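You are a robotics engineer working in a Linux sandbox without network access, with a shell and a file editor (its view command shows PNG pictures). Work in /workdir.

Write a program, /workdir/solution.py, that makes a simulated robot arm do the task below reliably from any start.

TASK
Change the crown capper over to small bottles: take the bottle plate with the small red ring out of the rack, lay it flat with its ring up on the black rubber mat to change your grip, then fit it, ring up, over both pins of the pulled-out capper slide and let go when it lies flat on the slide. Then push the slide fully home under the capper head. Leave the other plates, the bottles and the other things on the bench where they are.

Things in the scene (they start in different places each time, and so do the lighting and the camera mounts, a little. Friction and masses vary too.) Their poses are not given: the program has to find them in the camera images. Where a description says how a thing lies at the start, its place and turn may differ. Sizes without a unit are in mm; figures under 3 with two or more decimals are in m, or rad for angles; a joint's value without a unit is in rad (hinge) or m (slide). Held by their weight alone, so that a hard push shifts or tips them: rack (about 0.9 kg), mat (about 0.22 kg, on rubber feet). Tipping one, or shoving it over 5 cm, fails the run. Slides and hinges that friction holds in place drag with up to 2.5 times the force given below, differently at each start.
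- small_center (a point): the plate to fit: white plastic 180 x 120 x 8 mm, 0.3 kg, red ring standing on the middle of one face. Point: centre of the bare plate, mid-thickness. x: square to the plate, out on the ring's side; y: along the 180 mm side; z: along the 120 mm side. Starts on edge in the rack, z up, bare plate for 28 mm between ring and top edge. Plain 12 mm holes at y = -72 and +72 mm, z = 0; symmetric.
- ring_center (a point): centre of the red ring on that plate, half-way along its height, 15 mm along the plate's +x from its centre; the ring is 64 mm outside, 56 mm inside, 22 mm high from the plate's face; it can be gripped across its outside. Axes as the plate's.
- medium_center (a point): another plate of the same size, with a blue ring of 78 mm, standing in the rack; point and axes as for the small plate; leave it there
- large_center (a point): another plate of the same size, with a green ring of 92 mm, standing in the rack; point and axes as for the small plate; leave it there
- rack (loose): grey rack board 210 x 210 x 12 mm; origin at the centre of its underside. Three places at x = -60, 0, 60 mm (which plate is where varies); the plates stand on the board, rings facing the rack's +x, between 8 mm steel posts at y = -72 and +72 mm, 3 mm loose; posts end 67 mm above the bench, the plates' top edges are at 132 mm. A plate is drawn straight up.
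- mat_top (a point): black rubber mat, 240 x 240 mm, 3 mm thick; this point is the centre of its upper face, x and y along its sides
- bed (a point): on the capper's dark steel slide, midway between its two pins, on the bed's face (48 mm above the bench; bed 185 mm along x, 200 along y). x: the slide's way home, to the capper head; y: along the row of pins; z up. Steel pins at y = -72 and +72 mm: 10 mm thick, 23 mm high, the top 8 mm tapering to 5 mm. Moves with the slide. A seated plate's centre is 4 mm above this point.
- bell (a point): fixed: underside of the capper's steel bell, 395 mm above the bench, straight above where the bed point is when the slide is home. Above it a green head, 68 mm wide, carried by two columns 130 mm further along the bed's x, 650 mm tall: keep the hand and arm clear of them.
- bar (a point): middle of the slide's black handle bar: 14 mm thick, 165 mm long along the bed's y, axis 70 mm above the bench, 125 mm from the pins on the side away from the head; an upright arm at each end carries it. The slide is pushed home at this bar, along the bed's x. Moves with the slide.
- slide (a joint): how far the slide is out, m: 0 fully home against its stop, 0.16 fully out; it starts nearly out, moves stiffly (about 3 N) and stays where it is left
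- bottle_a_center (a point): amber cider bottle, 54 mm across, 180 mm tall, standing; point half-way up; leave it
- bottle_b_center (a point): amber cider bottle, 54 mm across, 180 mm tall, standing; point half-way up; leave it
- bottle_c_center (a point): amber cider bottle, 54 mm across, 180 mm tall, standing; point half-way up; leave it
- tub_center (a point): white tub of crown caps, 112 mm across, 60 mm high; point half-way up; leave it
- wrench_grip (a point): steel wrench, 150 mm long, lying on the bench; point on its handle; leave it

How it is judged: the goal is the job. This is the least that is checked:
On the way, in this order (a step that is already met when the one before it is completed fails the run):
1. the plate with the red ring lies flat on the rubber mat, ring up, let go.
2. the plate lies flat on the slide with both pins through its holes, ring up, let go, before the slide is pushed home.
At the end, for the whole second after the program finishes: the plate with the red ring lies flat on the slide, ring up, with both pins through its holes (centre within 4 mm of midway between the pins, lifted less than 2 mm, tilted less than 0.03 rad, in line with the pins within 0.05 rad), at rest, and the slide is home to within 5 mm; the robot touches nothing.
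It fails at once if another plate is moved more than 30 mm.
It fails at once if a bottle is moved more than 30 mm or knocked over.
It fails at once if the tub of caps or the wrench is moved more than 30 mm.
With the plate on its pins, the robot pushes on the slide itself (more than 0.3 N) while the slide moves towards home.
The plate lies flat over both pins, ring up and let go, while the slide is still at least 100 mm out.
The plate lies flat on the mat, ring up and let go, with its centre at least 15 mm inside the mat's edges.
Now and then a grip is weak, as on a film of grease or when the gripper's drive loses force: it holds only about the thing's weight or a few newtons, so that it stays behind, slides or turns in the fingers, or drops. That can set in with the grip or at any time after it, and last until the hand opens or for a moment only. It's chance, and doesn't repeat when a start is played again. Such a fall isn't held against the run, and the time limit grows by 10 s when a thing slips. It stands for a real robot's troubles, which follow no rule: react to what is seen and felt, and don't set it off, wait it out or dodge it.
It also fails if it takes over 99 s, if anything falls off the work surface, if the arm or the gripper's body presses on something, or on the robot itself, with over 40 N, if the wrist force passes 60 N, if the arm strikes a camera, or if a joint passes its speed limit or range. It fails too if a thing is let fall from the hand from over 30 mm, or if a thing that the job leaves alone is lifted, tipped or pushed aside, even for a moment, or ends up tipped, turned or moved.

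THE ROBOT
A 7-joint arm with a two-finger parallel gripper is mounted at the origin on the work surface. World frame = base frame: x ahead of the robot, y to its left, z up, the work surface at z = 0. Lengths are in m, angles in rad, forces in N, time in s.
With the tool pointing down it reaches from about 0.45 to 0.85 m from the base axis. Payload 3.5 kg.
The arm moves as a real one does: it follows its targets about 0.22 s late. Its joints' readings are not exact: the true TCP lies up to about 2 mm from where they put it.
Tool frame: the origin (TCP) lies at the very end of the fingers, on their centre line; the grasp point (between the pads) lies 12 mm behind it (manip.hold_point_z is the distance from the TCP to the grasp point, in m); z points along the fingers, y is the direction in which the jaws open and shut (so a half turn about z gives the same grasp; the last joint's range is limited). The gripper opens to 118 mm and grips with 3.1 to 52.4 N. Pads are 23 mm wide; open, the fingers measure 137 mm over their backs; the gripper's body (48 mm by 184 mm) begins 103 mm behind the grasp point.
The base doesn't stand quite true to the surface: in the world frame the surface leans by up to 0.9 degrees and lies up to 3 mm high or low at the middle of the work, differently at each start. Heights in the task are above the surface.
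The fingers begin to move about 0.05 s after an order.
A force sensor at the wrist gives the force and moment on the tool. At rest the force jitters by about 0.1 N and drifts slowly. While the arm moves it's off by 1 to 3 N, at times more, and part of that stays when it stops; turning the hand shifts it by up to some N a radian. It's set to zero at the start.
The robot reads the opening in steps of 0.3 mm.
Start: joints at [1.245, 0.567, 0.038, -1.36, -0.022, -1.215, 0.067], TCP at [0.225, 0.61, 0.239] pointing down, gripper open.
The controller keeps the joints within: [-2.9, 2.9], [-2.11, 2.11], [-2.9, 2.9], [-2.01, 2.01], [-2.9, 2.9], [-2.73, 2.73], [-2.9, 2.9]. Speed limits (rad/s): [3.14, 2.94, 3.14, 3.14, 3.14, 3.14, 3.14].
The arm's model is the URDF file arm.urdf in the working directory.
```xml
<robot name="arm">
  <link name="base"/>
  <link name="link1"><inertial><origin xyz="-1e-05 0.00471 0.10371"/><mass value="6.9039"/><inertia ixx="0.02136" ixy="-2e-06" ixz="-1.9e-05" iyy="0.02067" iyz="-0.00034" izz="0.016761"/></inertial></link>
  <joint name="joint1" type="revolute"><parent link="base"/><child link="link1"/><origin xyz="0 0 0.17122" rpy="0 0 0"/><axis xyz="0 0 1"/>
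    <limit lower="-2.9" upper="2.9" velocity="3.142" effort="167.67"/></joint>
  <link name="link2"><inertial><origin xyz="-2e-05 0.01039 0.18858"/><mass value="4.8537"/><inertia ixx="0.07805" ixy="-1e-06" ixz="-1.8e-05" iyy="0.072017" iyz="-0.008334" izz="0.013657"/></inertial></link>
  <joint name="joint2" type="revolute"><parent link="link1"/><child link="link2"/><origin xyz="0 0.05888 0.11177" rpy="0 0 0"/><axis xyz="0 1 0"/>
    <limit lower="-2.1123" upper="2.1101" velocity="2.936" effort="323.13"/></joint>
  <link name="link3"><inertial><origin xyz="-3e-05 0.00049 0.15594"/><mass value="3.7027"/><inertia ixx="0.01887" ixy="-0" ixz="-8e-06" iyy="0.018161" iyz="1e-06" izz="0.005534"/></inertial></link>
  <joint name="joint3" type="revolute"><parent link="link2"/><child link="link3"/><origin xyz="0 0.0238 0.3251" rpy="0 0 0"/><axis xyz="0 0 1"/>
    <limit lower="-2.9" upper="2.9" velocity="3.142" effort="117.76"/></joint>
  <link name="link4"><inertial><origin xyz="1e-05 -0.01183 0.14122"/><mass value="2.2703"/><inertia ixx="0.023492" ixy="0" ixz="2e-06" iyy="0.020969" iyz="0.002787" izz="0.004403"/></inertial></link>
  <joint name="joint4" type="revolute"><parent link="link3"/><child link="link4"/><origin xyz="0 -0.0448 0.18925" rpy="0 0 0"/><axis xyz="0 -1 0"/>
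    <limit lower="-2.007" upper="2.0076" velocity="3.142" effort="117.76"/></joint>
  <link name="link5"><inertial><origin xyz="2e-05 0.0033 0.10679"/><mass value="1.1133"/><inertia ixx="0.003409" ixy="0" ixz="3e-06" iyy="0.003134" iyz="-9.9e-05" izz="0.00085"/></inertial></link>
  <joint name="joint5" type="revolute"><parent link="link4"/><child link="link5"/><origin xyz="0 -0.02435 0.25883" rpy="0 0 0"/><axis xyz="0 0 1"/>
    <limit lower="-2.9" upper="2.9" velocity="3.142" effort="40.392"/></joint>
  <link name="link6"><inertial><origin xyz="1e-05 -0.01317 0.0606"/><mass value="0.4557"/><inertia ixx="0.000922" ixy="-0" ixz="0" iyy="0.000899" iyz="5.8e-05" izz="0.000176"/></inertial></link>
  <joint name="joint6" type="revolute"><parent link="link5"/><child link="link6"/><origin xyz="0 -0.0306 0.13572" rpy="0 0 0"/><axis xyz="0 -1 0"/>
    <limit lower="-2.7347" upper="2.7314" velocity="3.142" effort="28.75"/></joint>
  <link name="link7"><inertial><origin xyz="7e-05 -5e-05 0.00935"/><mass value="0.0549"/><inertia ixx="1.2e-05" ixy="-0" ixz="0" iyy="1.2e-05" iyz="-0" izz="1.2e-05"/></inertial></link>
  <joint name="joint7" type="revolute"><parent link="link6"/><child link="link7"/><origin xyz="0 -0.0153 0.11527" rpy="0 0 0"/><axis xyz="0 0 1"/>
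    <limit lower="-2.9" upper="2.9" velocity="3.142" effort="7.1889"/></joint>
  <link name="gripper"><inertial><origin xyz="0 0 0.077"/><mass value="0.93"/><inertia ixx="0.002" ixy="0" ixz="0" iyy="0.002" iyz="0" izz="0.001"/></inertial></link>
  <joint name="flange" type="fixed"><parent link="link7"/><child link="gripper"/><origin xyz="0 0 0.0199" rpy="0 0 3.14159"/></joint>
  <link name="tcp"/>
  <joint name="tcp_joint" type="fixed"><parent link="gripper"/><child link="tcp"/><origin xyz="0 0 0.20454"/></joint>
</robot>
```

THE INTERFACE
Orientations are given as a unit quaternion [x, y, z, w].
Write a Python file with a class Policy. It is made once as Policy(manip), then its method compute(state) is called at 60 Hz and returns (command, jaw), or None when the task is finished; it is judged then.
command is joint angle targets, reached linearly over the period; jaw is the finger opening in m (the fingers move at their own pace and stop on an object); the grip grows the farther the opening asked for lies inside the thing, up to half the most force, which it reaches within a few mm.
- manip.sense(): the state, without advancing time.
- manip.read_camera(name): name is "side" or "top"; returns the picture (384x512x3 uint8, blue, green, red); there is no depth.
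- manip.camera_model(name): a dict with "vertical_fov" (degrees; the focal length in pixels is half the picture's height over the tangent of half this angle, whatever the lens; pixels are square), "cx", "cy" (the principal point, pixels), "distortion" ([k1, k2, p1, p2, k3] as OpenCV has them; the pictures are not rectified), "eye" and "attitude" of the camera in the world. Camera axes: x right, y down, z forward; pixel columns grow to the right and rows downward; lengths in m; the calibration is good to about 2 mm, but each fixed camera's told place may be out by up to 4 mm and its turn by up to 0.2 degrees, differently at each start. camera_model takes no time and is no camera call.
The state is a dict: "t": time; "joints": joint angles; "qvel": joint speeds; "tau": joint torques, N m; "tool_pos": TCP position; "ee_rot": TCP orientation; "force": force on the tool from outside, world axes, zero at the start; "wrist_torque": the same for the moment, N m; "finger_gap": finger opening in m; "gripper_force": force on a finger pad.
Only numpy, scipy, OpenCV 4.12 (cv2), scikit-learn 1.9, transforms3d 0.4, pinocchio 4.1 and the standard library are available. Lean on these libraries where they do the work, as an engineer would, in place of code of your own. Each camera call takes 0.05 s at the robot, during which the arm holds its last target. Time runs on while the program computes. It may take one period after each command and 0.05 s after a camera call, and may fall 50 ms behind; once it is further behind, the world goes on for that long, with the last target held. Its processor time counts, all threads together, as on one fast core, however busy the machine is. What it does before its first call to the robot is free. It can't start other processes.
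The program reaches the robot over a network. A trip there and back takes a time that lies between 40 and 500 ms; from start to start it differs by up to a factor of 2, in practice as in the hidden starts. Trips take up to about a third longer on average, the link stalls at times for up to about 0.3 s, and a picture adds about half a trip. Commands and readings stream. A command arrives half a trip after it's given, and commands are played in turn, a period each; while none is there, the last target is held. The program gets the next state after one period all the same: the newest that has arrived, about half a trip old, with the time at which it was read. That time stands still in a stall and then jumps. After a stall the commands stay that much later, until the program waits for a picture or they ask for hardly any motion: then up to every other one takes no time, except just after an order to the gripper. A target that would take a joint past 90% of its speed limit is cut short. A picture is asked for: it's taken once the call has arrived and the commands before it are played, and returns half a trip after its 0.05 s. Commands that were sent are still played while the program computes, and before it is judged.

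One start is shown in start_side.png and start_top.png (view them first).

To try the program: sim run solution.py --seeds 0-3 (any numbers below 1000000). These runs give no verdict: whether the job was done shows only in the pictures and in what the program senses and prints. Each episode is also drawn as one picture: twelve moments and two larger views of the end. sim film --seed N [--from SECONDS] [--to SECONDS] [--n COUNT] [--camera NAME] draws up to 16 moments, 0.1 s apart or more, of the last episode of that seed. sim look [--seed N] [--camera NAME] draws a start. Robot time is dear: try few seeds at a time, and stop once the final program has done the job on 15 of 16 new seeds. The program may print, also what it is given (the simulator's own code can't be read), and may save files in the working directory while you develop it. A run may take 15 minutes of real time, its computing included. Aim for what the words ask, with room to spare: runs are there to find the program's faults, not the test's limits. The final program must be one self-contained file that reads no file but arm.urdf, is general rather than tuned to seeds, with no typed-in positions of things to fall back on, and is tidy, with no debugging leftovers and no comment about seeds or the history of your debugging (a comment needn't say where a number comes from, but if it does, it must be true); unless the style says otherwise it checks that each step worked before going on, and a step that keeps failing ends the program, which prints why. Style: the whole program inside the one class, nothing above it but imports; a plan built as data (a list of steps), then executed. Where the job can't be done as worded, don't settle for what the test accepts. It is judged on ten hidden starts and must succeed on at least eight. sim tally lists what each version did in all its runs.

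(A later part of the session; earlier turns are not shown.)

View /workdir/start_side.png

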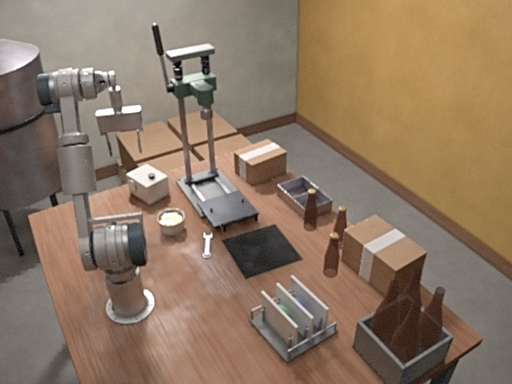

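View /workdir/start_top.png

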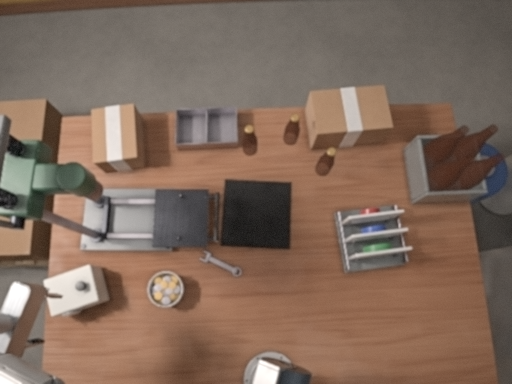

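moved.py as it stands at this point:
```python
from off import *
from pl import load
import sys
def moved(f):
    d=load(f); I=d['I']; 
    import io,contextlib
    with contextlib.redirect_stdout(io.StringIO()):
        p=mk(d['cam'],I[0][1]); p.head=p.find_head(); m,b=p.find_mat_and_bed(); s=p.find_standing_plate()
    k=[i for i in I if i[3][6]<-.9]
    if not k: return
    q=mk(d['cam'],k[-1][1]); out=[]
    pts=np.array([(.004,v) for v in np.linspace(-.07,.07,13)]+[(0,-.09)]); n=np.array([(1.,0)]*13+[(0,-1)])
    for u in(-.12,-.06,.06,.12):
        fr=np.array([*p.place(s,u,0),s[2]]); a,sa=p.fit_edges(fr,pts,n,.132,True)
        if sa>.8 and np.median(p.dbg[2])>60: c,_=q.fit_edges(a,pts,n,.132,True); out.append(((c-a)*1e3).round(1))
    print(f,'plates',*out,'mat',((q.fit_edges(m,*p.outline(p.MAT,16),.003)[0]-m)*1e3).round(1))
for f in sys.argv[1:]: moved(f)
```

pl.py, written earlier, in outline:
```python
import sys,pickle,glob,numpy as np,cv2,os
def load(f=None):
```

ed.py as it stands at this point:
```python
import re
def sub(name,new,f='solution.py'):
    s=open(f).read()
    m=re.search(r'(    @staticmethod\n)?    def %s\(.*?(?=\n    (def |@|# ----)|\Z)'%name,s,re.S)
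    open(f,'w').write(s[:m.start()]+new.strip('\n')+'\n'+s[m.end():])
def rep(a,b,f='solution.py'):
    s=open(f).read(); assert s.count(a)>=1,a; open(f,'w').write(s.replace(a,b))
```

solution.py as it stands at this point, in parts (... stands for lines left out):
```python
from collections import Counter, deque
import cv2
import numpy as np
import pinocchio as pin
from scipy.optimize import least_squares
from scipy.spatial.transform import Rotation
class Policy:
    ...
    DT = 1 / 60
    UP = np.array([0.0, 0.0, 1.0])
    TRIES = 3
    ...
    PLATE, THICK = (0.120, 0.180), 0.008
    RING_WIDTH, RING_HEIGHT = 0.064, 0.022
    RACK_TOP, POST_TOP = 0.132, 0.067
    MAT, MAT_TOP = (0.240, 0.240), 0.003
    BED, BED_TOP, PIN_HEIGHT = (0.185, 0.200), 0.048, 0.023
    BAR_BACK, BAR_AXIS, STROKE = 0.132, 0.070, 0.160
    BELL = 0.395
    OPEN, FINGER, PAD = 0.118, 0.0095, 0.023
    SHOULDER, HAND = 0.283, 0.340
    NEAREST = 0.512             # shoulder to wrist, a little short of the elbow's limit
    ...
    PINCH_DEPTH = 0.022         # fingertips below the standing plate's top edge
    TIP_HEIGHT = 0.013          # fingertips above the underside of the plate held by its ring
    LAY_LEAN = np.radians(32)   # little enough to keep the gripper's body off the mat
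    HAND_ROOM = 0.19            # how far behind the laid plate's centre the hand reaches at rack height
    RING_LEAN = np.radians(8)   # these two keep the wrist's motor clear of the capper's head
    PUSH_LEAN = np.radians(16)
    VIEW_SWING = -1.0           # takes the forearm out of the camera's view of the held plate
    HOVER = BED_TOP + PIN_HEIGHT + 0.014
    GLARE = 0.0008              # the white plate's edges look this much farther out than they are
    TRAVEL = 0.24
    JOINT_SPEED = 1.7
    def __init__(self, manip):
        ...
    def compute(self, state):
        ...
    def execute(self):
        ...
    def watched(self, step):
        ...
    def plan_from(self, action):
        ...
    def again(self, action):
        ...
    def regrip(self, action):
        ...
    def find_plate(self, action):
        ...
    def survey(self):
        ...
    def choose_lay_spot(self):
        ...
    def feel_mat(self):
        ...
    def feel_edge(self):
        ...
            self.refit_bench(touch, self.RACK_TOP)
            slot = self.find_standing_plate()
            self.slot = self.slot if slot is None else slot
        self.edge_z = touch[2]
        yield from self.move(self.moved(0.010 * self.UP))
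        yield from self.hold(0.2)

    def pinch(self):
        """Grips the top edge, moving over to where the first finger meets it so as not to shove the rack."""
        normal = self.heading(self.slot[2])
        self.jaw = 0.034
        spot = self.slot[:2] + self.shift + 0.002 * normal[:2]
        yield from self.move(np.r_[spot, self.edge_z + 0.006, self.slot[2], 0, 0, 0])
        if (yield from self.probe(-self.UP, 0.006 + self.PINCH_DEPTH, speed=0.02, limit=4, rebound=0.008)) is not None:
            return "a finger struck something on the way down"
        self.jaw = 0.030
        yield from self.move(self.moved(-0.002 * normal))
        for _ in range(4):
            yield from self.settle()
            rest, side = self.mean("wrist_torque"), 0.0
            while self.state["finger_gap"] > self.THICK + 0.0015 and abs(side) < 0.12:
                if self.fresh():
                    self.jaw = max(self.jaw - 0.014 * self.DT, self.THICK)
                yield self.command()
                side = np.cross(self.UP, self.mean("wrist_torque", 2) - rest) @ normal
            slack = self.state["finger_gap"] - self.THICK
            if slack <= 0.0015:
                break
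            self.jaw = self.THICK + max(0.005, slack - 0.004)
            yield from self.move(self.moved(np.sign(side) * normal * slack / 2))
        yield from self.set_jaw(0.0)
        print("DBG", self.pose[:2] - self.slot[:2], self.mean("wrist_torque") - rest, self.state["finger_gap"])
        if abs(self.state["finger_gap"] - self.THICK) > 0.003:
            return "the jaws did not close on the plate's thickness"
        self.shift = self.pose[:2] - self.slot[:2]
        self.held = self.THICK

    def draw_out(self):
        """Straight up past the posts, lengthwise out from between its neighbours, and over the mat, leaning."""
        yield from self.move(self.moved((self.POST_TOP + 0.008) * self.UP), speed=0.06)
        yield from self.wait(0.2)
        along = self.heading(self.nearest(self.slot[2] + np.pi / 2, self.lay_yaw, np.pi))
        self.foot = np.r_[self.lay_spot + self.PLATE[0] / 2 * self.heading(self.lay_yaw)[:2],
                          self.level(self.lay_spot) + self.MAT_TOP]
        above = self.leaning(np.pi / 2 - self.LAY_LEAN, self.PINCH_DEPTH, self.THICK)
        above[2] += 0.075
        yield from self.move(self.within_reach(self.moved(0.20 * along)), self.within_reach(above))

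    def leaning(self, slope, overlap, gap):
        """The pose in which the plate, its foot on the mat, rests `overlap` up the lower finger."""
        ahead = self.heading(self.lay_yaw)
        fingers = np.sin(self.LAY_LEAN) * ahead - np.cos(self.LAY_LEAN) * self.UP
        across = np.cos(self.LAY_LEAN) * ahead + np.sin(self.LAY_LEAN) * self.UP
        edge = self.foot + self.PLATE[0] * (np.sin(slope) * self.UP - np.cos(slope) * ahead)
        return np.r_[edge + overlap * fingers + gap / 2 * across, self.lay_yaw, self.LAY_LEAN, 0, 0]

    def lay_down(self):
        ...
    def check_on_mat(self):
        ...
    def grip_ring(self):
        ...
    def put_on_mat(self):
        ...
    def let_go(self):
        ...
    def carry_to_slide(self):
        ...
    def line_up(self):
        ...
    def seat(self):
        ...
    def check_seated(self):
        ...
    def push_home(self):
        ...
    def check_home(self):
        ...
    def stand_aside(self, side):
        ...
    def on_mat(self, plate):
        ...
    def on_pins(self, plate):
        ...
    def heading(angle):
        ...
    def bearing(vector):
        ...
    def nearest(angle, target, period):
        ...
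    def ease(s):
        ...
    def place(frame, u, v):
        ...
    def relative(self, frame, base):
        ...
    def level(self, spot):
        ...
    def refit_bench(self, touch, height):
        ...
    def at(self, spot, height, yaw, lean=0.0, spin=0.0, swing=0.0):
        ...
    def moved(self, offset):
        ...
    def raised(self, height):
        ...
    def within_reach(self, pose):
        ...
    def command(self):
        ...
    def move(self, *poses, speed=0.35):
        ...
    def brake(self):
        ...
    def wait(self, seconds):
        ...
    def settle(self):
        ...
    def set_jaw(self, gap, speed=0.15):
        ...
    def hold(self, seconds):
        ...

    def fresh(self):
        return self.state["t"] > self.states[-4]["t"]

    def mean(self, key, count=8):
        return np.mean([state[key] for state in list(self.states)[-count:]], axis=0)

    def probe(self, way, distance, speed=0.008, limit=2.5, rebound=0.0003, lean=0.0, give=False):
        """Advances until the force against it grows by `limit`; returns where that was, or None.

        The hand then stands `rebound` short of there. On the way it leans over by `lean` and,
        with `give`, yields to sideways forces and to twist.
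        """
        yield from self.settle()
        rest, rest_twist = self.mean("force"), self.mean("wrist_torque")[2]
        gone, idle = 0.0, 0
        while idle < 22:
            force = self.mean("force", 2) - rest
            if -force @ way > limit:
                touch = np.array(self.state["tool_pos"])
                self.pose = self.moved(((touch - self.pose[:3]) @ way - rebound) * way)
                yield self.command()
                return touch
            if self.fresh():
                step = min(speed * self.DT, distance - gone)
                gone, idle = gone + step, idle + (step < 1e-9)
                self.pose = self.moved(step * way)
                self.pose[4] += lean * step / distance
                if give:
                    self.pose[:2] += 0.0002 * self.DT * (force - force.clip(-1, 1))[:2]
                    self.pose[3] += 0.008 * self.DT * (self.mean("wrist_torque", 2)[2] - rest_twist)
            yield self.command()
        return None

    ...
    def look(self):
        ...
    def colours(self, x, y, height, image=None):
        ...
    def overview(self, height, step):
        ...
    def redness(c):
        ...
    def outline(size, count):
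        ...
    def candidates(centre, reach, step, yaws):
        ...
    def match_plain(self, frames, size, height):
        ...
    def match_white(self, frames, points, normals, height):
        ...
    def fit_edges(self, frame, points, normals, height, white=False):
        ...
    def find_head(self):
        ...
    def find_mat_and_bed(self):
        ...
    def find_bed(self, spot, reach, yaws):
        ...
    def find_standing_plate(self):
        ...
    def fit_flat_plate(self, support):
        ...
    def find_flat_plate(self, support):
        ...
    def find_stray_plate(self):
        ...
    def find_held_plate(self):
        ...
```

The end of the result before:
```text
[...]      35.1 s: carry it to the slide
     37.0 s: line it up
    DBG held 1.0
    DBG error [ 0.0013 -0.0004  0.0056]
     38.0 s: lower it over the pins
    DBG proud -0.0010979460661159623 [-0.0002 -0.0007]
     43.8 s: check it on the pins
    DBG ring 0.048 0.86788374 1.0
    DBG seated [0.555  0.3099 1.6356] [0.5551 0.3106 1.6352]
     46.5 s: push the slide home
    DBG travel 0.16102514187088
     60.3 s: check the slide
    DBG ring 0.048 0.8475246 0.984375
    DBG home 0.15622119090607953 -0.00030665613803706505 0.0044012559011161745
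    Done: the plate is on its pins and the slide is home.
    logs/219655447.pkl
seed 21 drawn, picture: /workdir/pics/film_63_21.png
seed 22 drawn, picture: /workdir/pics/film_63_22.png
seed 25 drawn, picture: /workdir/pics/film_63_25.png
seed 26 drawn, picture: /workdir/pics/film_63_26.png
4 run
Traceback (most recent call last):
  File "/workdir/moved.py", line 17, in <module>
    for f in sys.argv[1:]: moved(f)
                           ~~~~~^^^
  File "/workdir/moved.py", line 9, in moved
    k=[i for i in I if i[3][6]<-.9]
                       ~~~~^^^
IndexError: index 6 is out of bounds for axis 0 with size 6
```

```bash
cd /workdir; rm logs/2180* logs/2182*; python3 moved.py logs/*; python3 pl.py 14 62 logs/219645636.pkl
```

View /workdir/pics/p.png

View /workdir/pics/film_63_25.png

```text
logs/218860105.pkl plates [-0.5  0.   0.5] [-0.4  0.3  2.4] mat [-6.8  0.6  2.5]
logs/219138137.pkl plates [-3.  -0.4 -0.3] [-3.1 -0.4 -0.5] mat [-0.1 -0.1  0.6]
logs/219141807.pkl plates [-1.2 -0.5 -3.8] [-1.2 -0.1 -1.7] mat [ 0.3 -0.2 -1. ]
logs/219149010.pkl plates [1.  0.3 0.6] [ 0.9  0.7 -1.1] mat [ 0.1 -0.1 -0.7]
logs/219182211.pkl plates [-1.6  0.5 -0.3] [-1.6 -0.2  5.6] mat [ -0.8 -10.7   9.9]
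logs/219645636.pkl plates [-1.5  0.7 -0. ] [-1.5 -0.2  6.1] mat [0.  0.2 2. ]
logs/219651097.pkl plates [-2.7  1.5  2.3] [-2.8  1.  -1.2] mat [ 0.   0.  -0.2]
logs/219655447.pkl plates [-1.4 -0.5 -2.5] [-1.4 -0.3 -4.3] mat [-0.2  0.  -1.2]
logs/219680145.pkl plates [0.4 0.1 0.2] [ 0.3  0.7 -0. ] mat [-0.1  0.3 -4.4]
```

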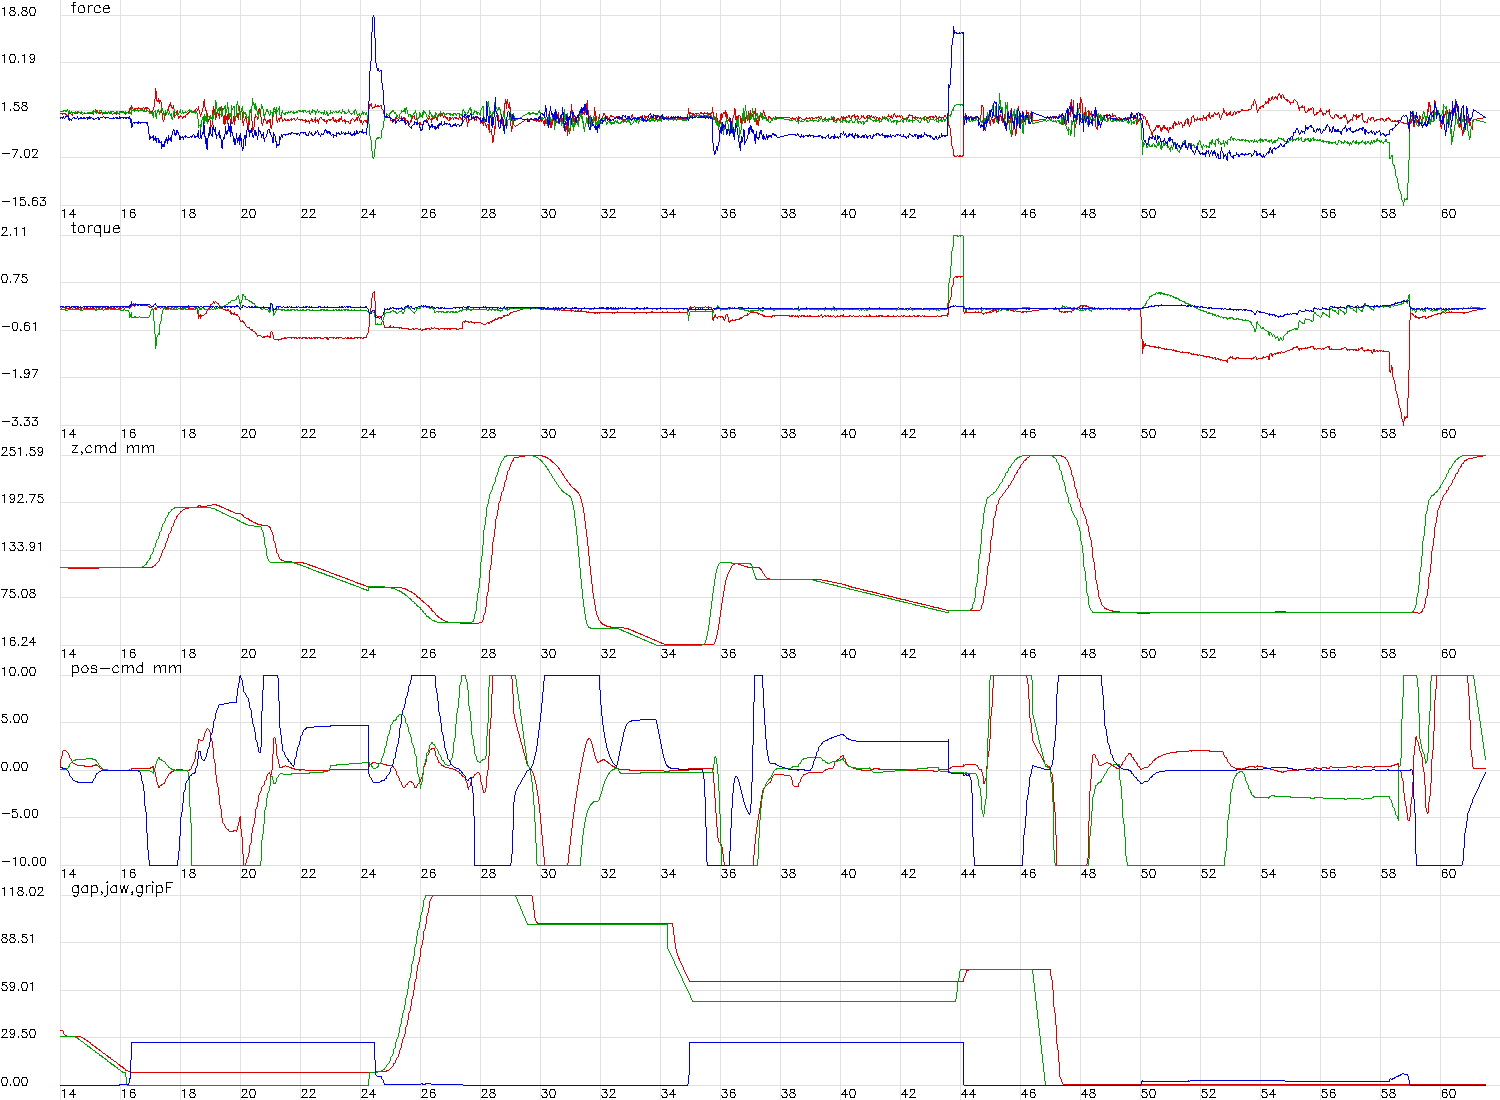

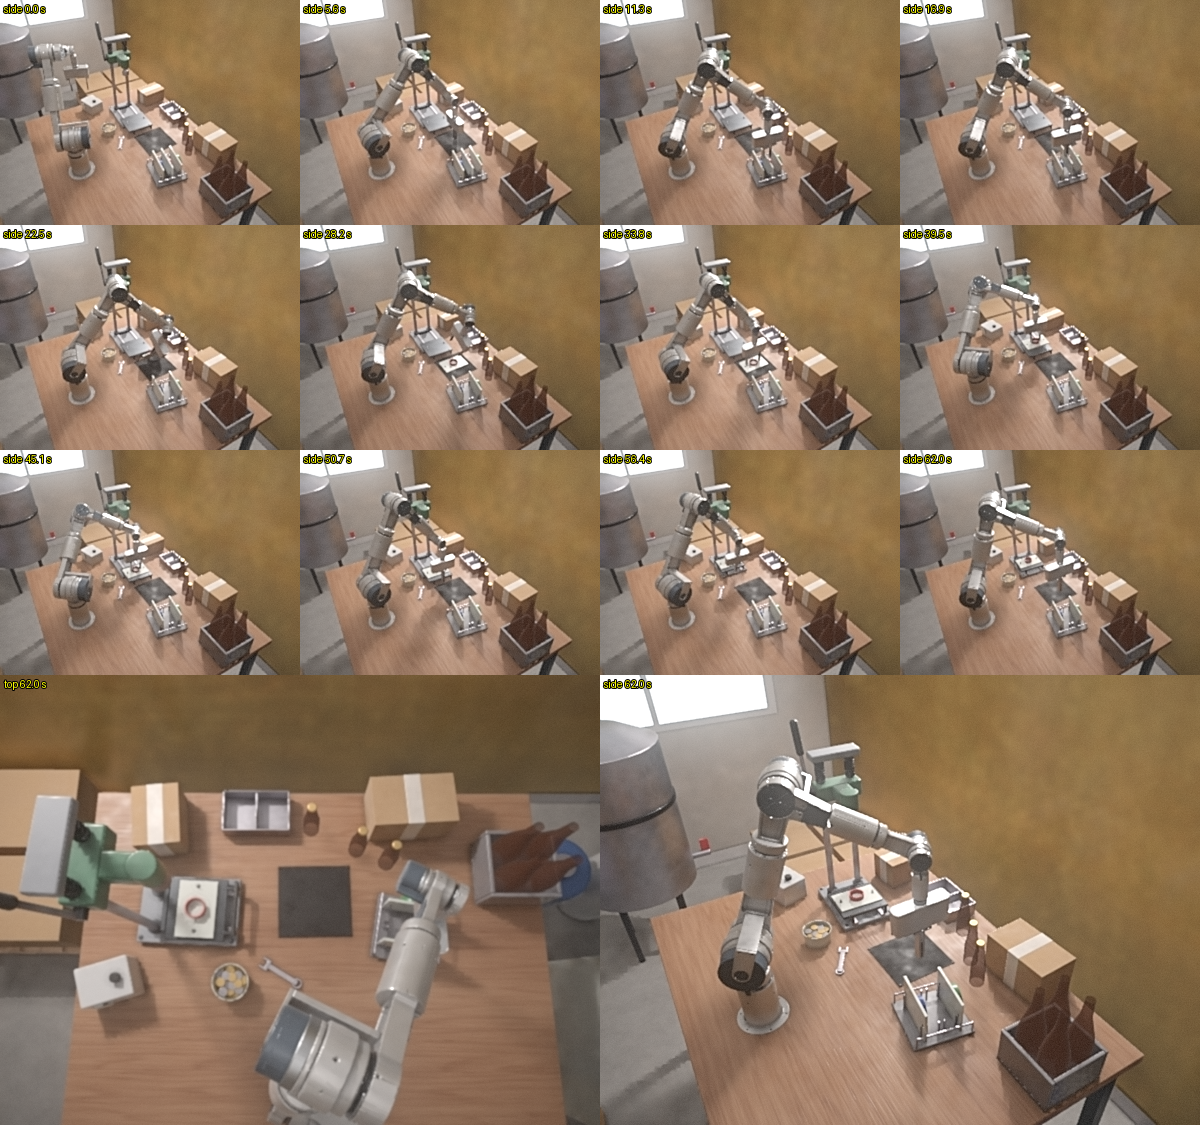

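```bash
cd /workdir; python3 -c "
from pl import *
plot(load('logs/219645636.pkl'),0,13,'pics/p1.png');plot(load('logs/219651097.pkl'),12,19,'pics/p2.png');plot(load('logs/219138137.pkl'),12,19,'pics/p3.png')
a=cv2.imread('pics/p1.png');b=cv2.imread('pics/p2.png');c=cv2.imread('pics/p3.png')
cv2.imwrite('pics/p.png',np.vstack([a[:220],a[660:880],b[220:440],b[660:],c[220:440],c[660:]]))"
```

View /workdir/pics/p.png

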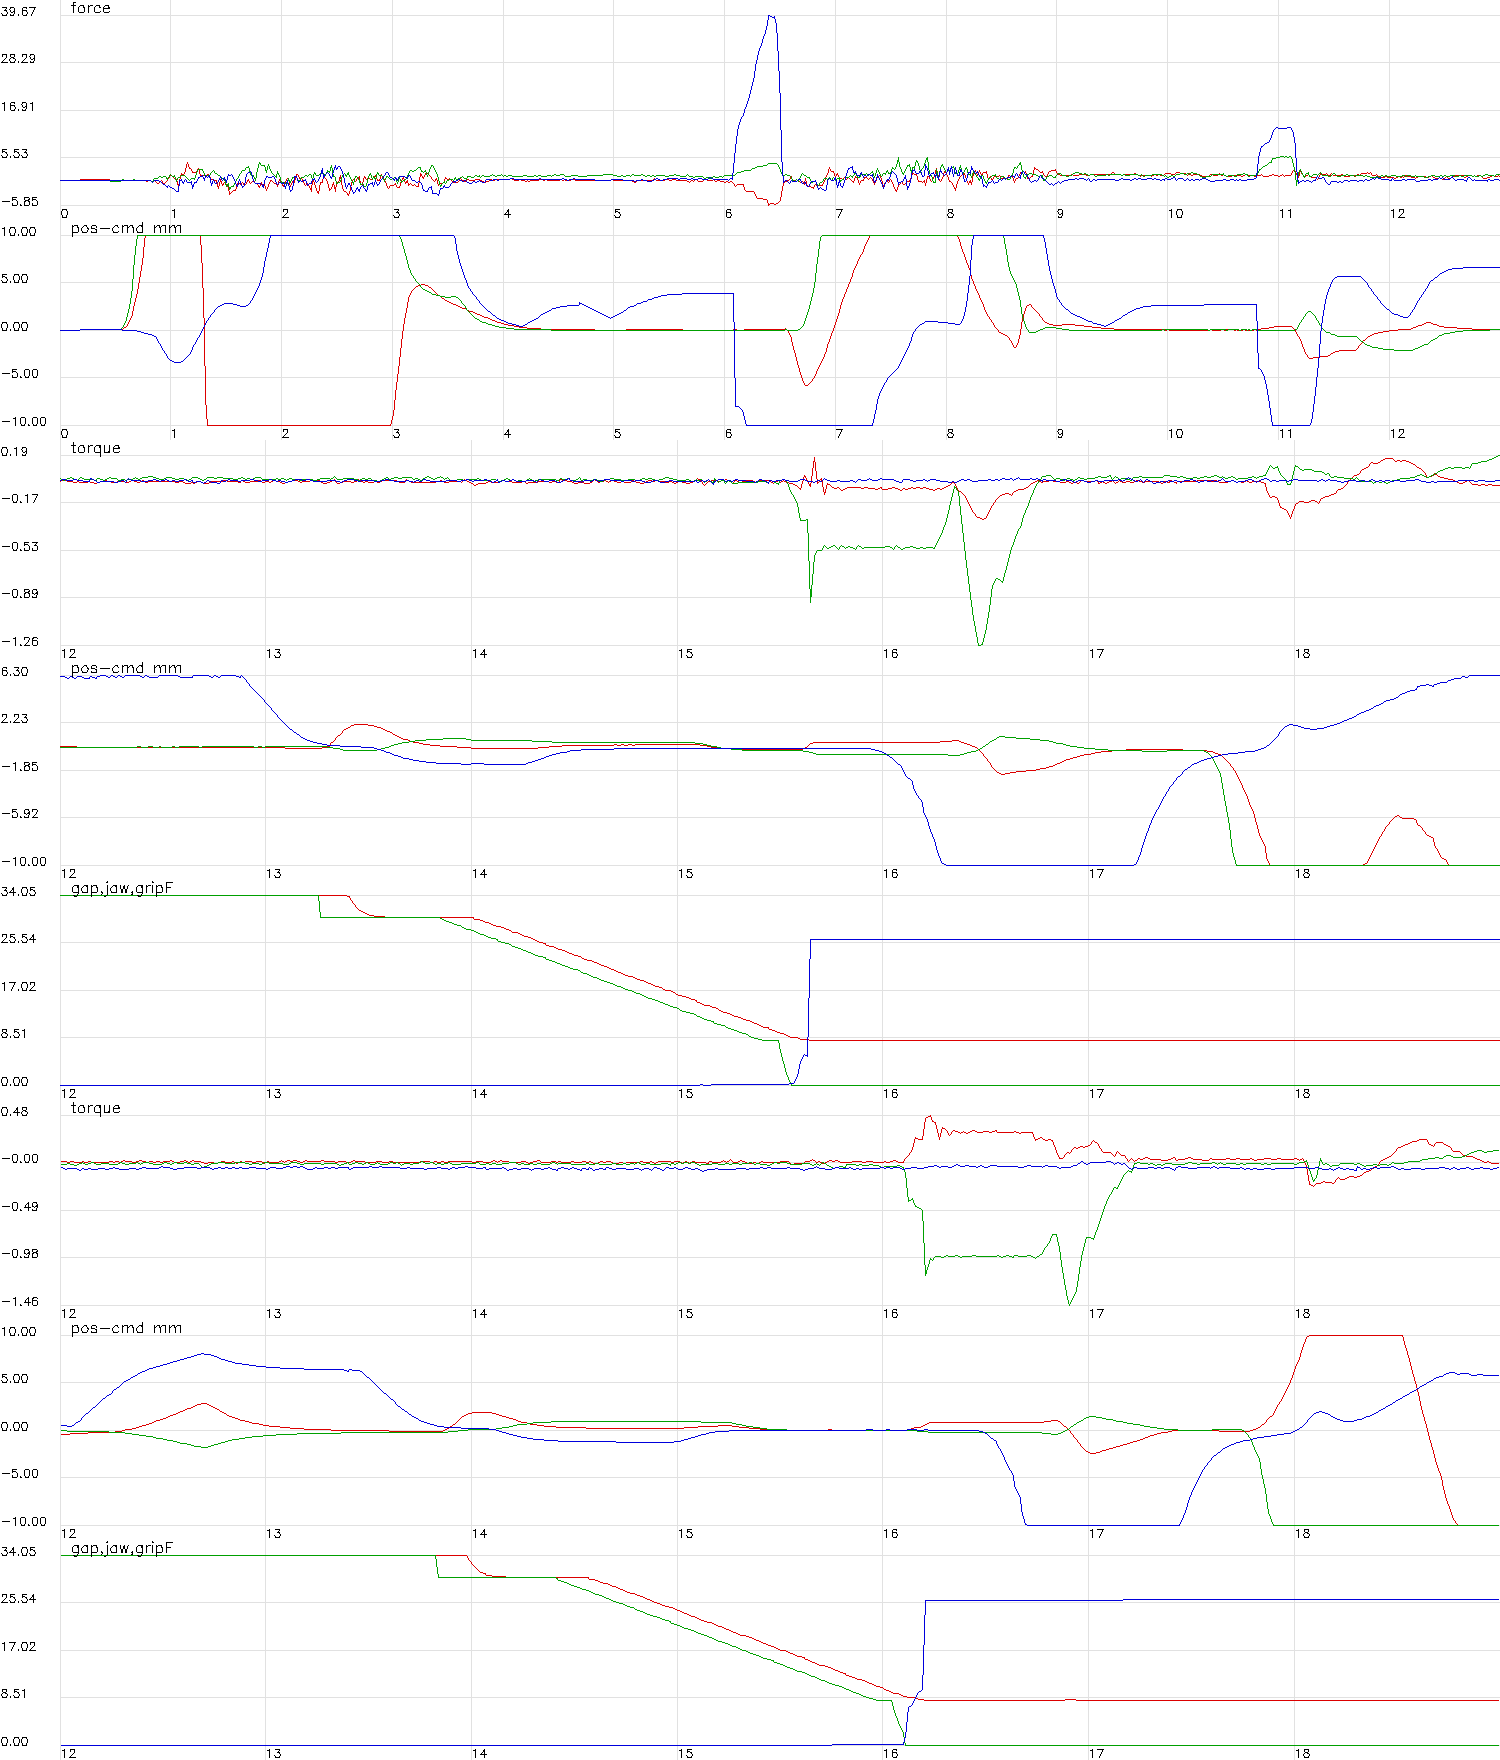

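```bash
cd /workdir; python3 -c "
from pl import *
np.set_printoptions(precision=3,suppress=True,linewidth=220)
for f in ('219651097','219138137','219645636','219680145'):
  L=load('logs/%s.pkl'%f)['L'];K=L[(L[:,0]>13)&(L[:,0]<16.5)&(L[:,10]<.022)&(L[:,10]>.0083)][::3];print(K[:,10]*1e3,K[:,11],K[:,8],sep='\n');print()"
```

```text
[21.76  20.992 20.224 19.456 18.688 18.176 17.408 16.896 16.128 15.36  14.592 13.824 13.056 12.544 11.776 11.264 10.24   9.728  9.216  8.448]
[0.    0.    0.    0.    0.    0.    0.    0.    0.    0.    0.052 0.043 0.018 0.044 0.025 0.063 0.034 0.009 0.001 0.275]
[-0.006  0.001  0.003  0.007  0.004  0.013  0.007  0.014 -0.004 -0.012  0.001 -0.028  0.007 -0.029 -0.018 -0.02  -0.012 -0.01   0.003 -0.12 ]

[21.76  20.992 20.224 19.712 18.944 18.176 17.408 16.896 16.128 15.36  14.592 14.08  13.312 12.544 11.776 11.264 10.496  9.728  9.216  8.448]
[0.    0.    0.    0.    0.    0.    0.    0.    0.    0.    0.    0.    0.081 0.017 0.023 0.03  0.035 0.037 0.039 6.644]
[-0.011 -0.022 -0.013 -0.016 -0.021 -0.023 -0.006 -0.006 -0.023 -0.01  -0.012 -0.022 -0.058 -0.022 -0.036 -0.033 -0.036 -0.04  -0.029 -0.404]

[21.76  20.992 20.224 19.712 18.944 18.176 17.408 16.896 16.128 15.36  14.592 14.08  13.312 12.544 11.776 11.264 10.496  9.728  9.216  8.448]
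[0.    0.    0.    0.    0.    0.    0.    0.    0.    0.    0.    0.    0.    0.    0.051 0.082 0.043 0.023 0.04  0.062]
[-0.022 -0.035 -0.035 -0.035 -0.016 -0.032 -0.032 -0.035 -0.033 -0.023 -0.029 -0.031 -0.025 -0.016 -0.045 -0.06  -0.052 -0.038 -0.042 -0.041]

[21.76  20.992 20.48  19.712 18.944 18.176 17.664 16.896 16.128 15.616 14.848 14.08  13.312 12.8   12.032 11.264 10.496  9.984  9.216  8.704  9.984 12.032 12.544 12.8   13.056 13.056 13.056 13.056 13.056 13.056 13.056
 13.056 13.056 12.544 12.032]
[ 0.     0.     0.     0.     0.     0.     0.     0.     0.     0.012  0.031  0.027  0.028  0.021  0.015  0.011  0.389  0.578  0.648 15.542  0.     0.235  0.     0.     0.001  0.     0.     0.048  0.02   0.022  0.028
  0.023  0.062  0.026  0.033]
[-0.019  0.003 -0.011 -0.011 -0.027 -0.014 -0.011 -0.016  0.006 -0.014 -0.003 -0.021 -0.002  0.    -0.013 -0.004  0.172  0.25   0.267  0.991 -0.099  0.08  -0.031  0.003  0.013 -0.001 -0.025  0.018 -0.004 -0.003 -0.002
 -0.016  0.025  0.002  0.   ]
```

```bash
cd /workdir; python3 - <<'E'
from pl import *
np.set_printoptions(precision=2,suppress=True,linewidth=220)
L=load('logs/219680145.pkl')['L'];K=L[(L[:,0]>35.6)&(L[:,0]<37.1)][::4];print(np.c_[K[:,0],K[:,3]*1e3,K[:,6],K[:,10]*1e3,K[:,11]].T)
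from ed import *
sub('pinch','''
    def pinch(self):
        """Grips the top edge, first centring the fingers on it by touch so as not to shove the rack."""
        normal = self.heading(self.slot[2])
        self.jaw = 0.034
        spot = self.slot[:2] + self.shift + 0.002 * normal[:2]
        yield from self.move(np.r_[spot, self.edge_z + 0.006, self.slot[2], 0, 0, 0])
        if (yield from self.probe(-self.UP, 0.006 + self.PINCH_DEPTH, speed=0.02, limit=4, rebound=0.008)) is not None:
            return "a finger struck something on the way down"
        self.jaw = 0.030
        for _ in range(4):
            offset = yield from self.feel_sideways(normal)
            print("DBG offset", offset)
            if abs(offset) < 0.001:
                break
            self.jaw = self.THICK + min(2 * abs(offset), 0.008) + 0.001
            yield from self.move(self.moved(((self.state["tool_pos"] - self.pose[:3]) @ normal + offset) * normal))
        yield from self.set_jaw(0.0)
        print("DBG", self.pose[:2] - self.slot[:2], self.state["wrist_torque"], self.state["finger_gap"])
        if abs(self.state["finger_gap"] - self.THICK) > 0.003:
            return "the jaws did not close on the plate's thickness"
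        self.shift = self.pose[:2] - self.slot[:2]
        self.held = self.THICK

    def feel_sideways(self, normal):
        """Closes slowly; returns how far along `normal` the plate stands from midway between the fingers.

        The opening at a pad's first touch gives the distance, and the wrist's moment the side.
        """
        yield from self.settle()
        free, touching, slack = [state["wrist_torque"] for state in self.states], [], 0.0
        side, until = 0.0, self.state["t"] + 4
        while self.state["finger_gap"] > self.THICK + 0.0015 and abs(side) < 0.12 and self.state["t"] < until:
            if not touching and self.state["gripper_force"] > 0.005:
                slack = self.state["finger_gap"] - self.THICK
            (touching if slack else free).append(self.state["wrist_torque"])
            if self.fresh():
                self.jaw = max(self.jaw - 0.014 * self.DT, self.THICK + 0.0005)
            yield self.command()
            side = np.cross(self.UP, self.mean("wrist_torque", 2) - np.mean(free[-40:], axis=0)) @ normal
        if abs(side) < 0.12 and touching:
            side = np.cross(self.UP, np.mean(touching, axis=0) - np.mean(free[-40:], axis=0)) @ normal
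        print("DBG side", side)
        return np.sign(side) * slack / 2
''')
rep('''                step = min(speed * self.DT, distance - gone)
''','''                lagging = (self.pose[:3] - self.state["tool_pos"]) @ way > 0.35 * speed
                step = min(speed * self.DT * (0.35 if lagging else 1), distance - gone)
''')
rep("speed=0.008, limit=2.5","speed=0.007, limit=2.5")
rep('''        with `give`, yields to sideways forces and to twist.
''','''        with `give`, yields to sideways forces and to twist. It slows down while the arm lags
        unusually, since the lag is how far it would press on.
''')
E
cat solution.py devtail.py > dev.py; sim run dev.py --seeds 24,25,27,28 | grep -v "standing\|touch\|ring 0\|held"; python3 moved.py $(ls -t logs/* | head -4)
```

```text
[[ 35.61  35.67  35.74  35.81  35.88  35.94  36.01  36.08  36.14  36.21  36.27  36.34  36.41  36.48  36.54  36.61  36.67  36.74  36.81  36.88  36.94  37.01  37.08]
 [ 18.65  18.53  18.53  18.53  18.48  18.5   18.5   18.5   18.5   18.5   18.5   18.5   18.5   18.5   20.39  27.7   41.01  57.62  74.73  89.88 101.58 109.98 115.61]
 [  1.79   4.4    7.2    7.13   0.53   0.54   0.44   0.57   0.56   0.45   0.54   0.38   0.5    0.23  -1.89  -3.1   -0.08  -0.11   0.54   2.06  -0.6    1.03   0.34]
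 [ 68.35  65.79  64.51  64.51  64.51  64.77  64.77  64.77  64.77  64.77  64.77  64.77  64.77  64.77  64.51  64.26  58.37  53.5   52.48  51.97  51.97  51.97  51.97]
 [  1.24   2.01  26.25  26.24  20.74  16.82  16.62  16.6   16.6   16.6   16.6   16.6   16.6   16.6   16.6   16.6    0.     0.     0.     0.     0.     0.     0.  ]]
seed 24: ran (72.24 s, 0.17 s of it while the program computed)
  peaks (forces smoothed over 0.04 s; joint_speed as a share of its limit): {'wrist_N': 16.67, 'joint_speed': 0.54}
  printed:
      0.0 s: survey the bench
    DBG [ 0.5616 -0.0348  0.0428] [0.5154 0.3167 1.5815] [ 0.5193 -0.3132  0.1516] [ 0.0479 -0.    ] [0.1104 0.035 ]
      0.3 s: feel the mat
      5.7 s: feel the plate's edge
     11.6 s: pinch the plate
    DBG side -0.005532891193946667
    DBG offset -0.0
    DBG [0.002  0.0003] [ 0.0071  0.1338 -0.0551] 0.007936
     16.6 s: draw it out
     20.6 s: lay it on the mat
    DBG slid 0.0023065743171789142 False
     27.4 s: check it on the mat
    DBG [0.5614 0.0201 1.6028] [0.5144 0.315  1.5815]
     29.5 s: grip the ring
     35.3 s: carry it to the slide
     37.2 s: line it up
    DBG error [ 0.0024  0.0004 -0.0022]
    DBG error [-0.0005 -0.0007 -0.0037]
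     39.5 s: lower it over the pins
    DBG proud -0.0011681259036430136 [0.0004 0.0003]
     45.4 s: check it on the pins
    DBG seated [0.5149 0.315  1.5761] [0.5144 0.315  1.5815]
     48.2 s: push the slide home
    DBG travel 0.15201292639449474
     68.1 s: check the slide
    DBG home 0.15165825824217335 -0.0010524327604943214 -0.0023766595022820525
    Done: the plate is on its pins and the slide is home.
    logs/219958312.pkl
seed 25: ran (62.53 s, 0.11 s of it while the program computed)
  peaks (forces smoothed over 0.04 s; joint_speed as a share of its limit): {'wrist_N': 21.37, 'joint_speed': 0.54}
  printed:
      0.0 s: survey the bench
    DBG [ 0.5612 -0.0051  0.0249] [0.5194 0.224  1.5363] [ 0.474 -0.301 -0.164] [ 0.0173 -0.    ] [0.0157 0.0157]
      0.3 s: feel the mat
      5.6 s: feel the plate's edge
     10.9 s: pinch the plate
    DBG side 0.02047969538820028
    DBG offset 0.0013759999999999996
    DBG side 0.012754015219950975
    DBG offset 0.0013759999999999996
    DBG side 0.00438515739813824
    DBG offset 0.0
    DBG [ 0.0033 -0.0006] [-0.1152  0.0996 -0.0057] 0.007936
     17.6 s: draw it out
     21.9 s: lay it on the mat
    DBG slid 0.0007564830604265123 False
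     28.9 s: check it on the mat
    DBG [0.5584 0.013  1.5903] [0.5188 0.2239 1.5396]
     30.8 s: grip the ring
     36.7 s: carry it to the slide
     38.6 s: line it up
    DBG error [ 0.0002  0.0001 -0.0001]
     39.9 s: lower it over the pins
    DBG proud -0.0002967200739477094 [0.0017 0.0008]
     45.6 s: check it on the pins
    DBG seated [0.5194 0.224  1.5314] [0.5188 0.2239 1.5396]
     48.1 s: push the slide home
    DBG travel 0.15131618506638095
     58.7 s: check the slide
    DBG home 0.1448682507436358 -0.0006226321037878235 -0.005920401816816412
    Done: the plate is on its pins and the slide is home.
    logs/219920972.pkl
seed 27: ran (69.62 s, 0.17 s of it while the program computed)
  peaks (forces smoothed over 0.04 s; joint_speed as a share of its limit): {'wrist_N': 19.95, 'joint_speed': 0.54}
  printed:
      0.0 s: survey the bench
    DBG [0.4929 0.0055 0.0192] [0.5104 0.2692 1.5226] [ 0.6055 -0.3591 -0.1011] [-0.0017 -0.0163] [0.0672 0.0749]
      0.4 s: feel the mat
      5.5 s: feel the plate's edge
     11.4 s: pinch the plate
    DBG side -0.23168793410759775
    DBG offset -0.0054719999999999994
    DBG side -0.02746788053929067
    DBG offset -0.0017599999999999994
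    DBG side 0.007168815187814413
    DBG offset 0.0
    DBG [-0.0051  0.0005] [ 0.1326  0.022  -0.0215] 0.007936
     19.2 s: draw it out
     23.4 s: lay it on the mat
    DBG slid 0.0017152594401779386 False
     30.4 s: check it on the mat
    DBG [0.5071 0.0013 1.5793] [0.5098 0.2679 1.5239]
     32.4 s: grip the ring
     38.2 s: carry it to the slide
     40.1 s: line it up
    DBG error [ 0.0022 -0.0004 -0.0003]
    DBG error [ 0.0006 -0.0016 -0.0025]
     42.3 s: lower it over the pins
    DBG proud 0.0004338639751817197 [0.     0.0004]
     48.0 s: check it on the pins
    DBG seated [0.5114 0.268  1.5193] [0.5098 0.2679 1.5239]
     50.8 s: push the slide home
    DBG travel 0.16662161398358133
     65.5 s: check the slide
    DBG home 0.1580442336887335 -0.0023085160542388313 -0.003942154485560012
    Done: the plate is on its pins and the slide is home.
    logs/219953514.pkl
seed 28: ran (84.1 s, 0.29 s of it while the program computed)
  peaks (forces smoothed over 0.04 s; joint_speed as a share of its limit): {'wrist_N': 24.42, 'joint_speed': 0.54}
  printed:
      0.0 s: survey the bench
    DBG [0.5149 0.0595 0.0486] [0.539  0.2914 1.4384] [ 0.5137 -0.3498  0.134 ] [-0.0106 -0.    ] [0.035  0.1108]
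      0.4 s: feel the mat
      5.3 s: feel the plate's edge
     10.8 s: pinch the plate
    DBG side -0.00527036171649589
    DBG offset -0.0016319999999999998
    DBG side 0.006603168703383718
    DBG offset 0.0
    DBG [0.0004 0.0001] [ 0.0194 -0.0393 -0.0303] 0.007936
     17.2 s: draw it out
     18.2 s: could not draw it out: the plate slipped out of the fingers
     21.0 s: feel the plate's edge
     26.5 s: pinch the plate
    DBG side -0.015039026734556522
    DBG offset -0.0011199999999999995
    DBG side -0.08274108618966292
    DBG offset -0.0008639999999999993
    DBG [0.0013 0.0002] [-0.0336 -0.088  -0.0356] 0.007936
     32.4 s: draw it out
     36.4 s: lay it on the mat
    DBG slid 0.0 False
     43.5 s: check it on the mat
    DBG [0.5165 0.0523 1.6057] [0.5383 0.2901 1.4386]
     45.5 s: grip the ring
     51.3 s: carry it to the slide
     53.2 s: line it up
    DBG error [ 0.0024 -0.0005 -0.0021]
    DBG error [-0.0001 -0.0014 -0.0013]
     55.5 s: lower it over the pins
    DBG proud -0.0007627201147951054 [0.0002 0.0008]
     61.6 s: check it on the pins
    DBG seated [0.5391 0.2899 1.4345] [0.5383 0.2901 1.4386]
     64.2 s: push the slide home
    DBG travel 0.1467811215337575
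     80.1 s: check the slide
    DBG home 0.14456576550238362 -0.0007615568165887168 -0.00442276307006173
    Done: the plate is on its pins and the slide is home.
    logs/219990048.pkl
seed 24 drawn, picture: /workdir/pics/film_67_24.png
seed 25 drawn, picture: /workdir/pics/film_67_25.png
seed 27 drawn, picture: /workdir/pics/film_67_27.png
seed 28 drawn, picture: /workdir/pics/film_67_28.png
4 run
logs/219990048.pkl plates [-0.4 -0.2 -0.7] [-0.4  0.3  2.1] mat [0.5 0.  0.1]
logs/219958312.pkl plates [-1.3 -0.4  2.4] [-1.2 -0.6 -1. ] mat [ 0.1 -0.3  0.1]
logs/219953514.pkl plates [-0.1  0.3 -0.8] [-0.1 -0.1  0.8] mat [0.2 0.1 0.9]
logs/219920972.pkl plates [0.  0.1 0.3] [ 0.1  0.3 -1.4] mat [ 0.2 -0.1  1.4]
```

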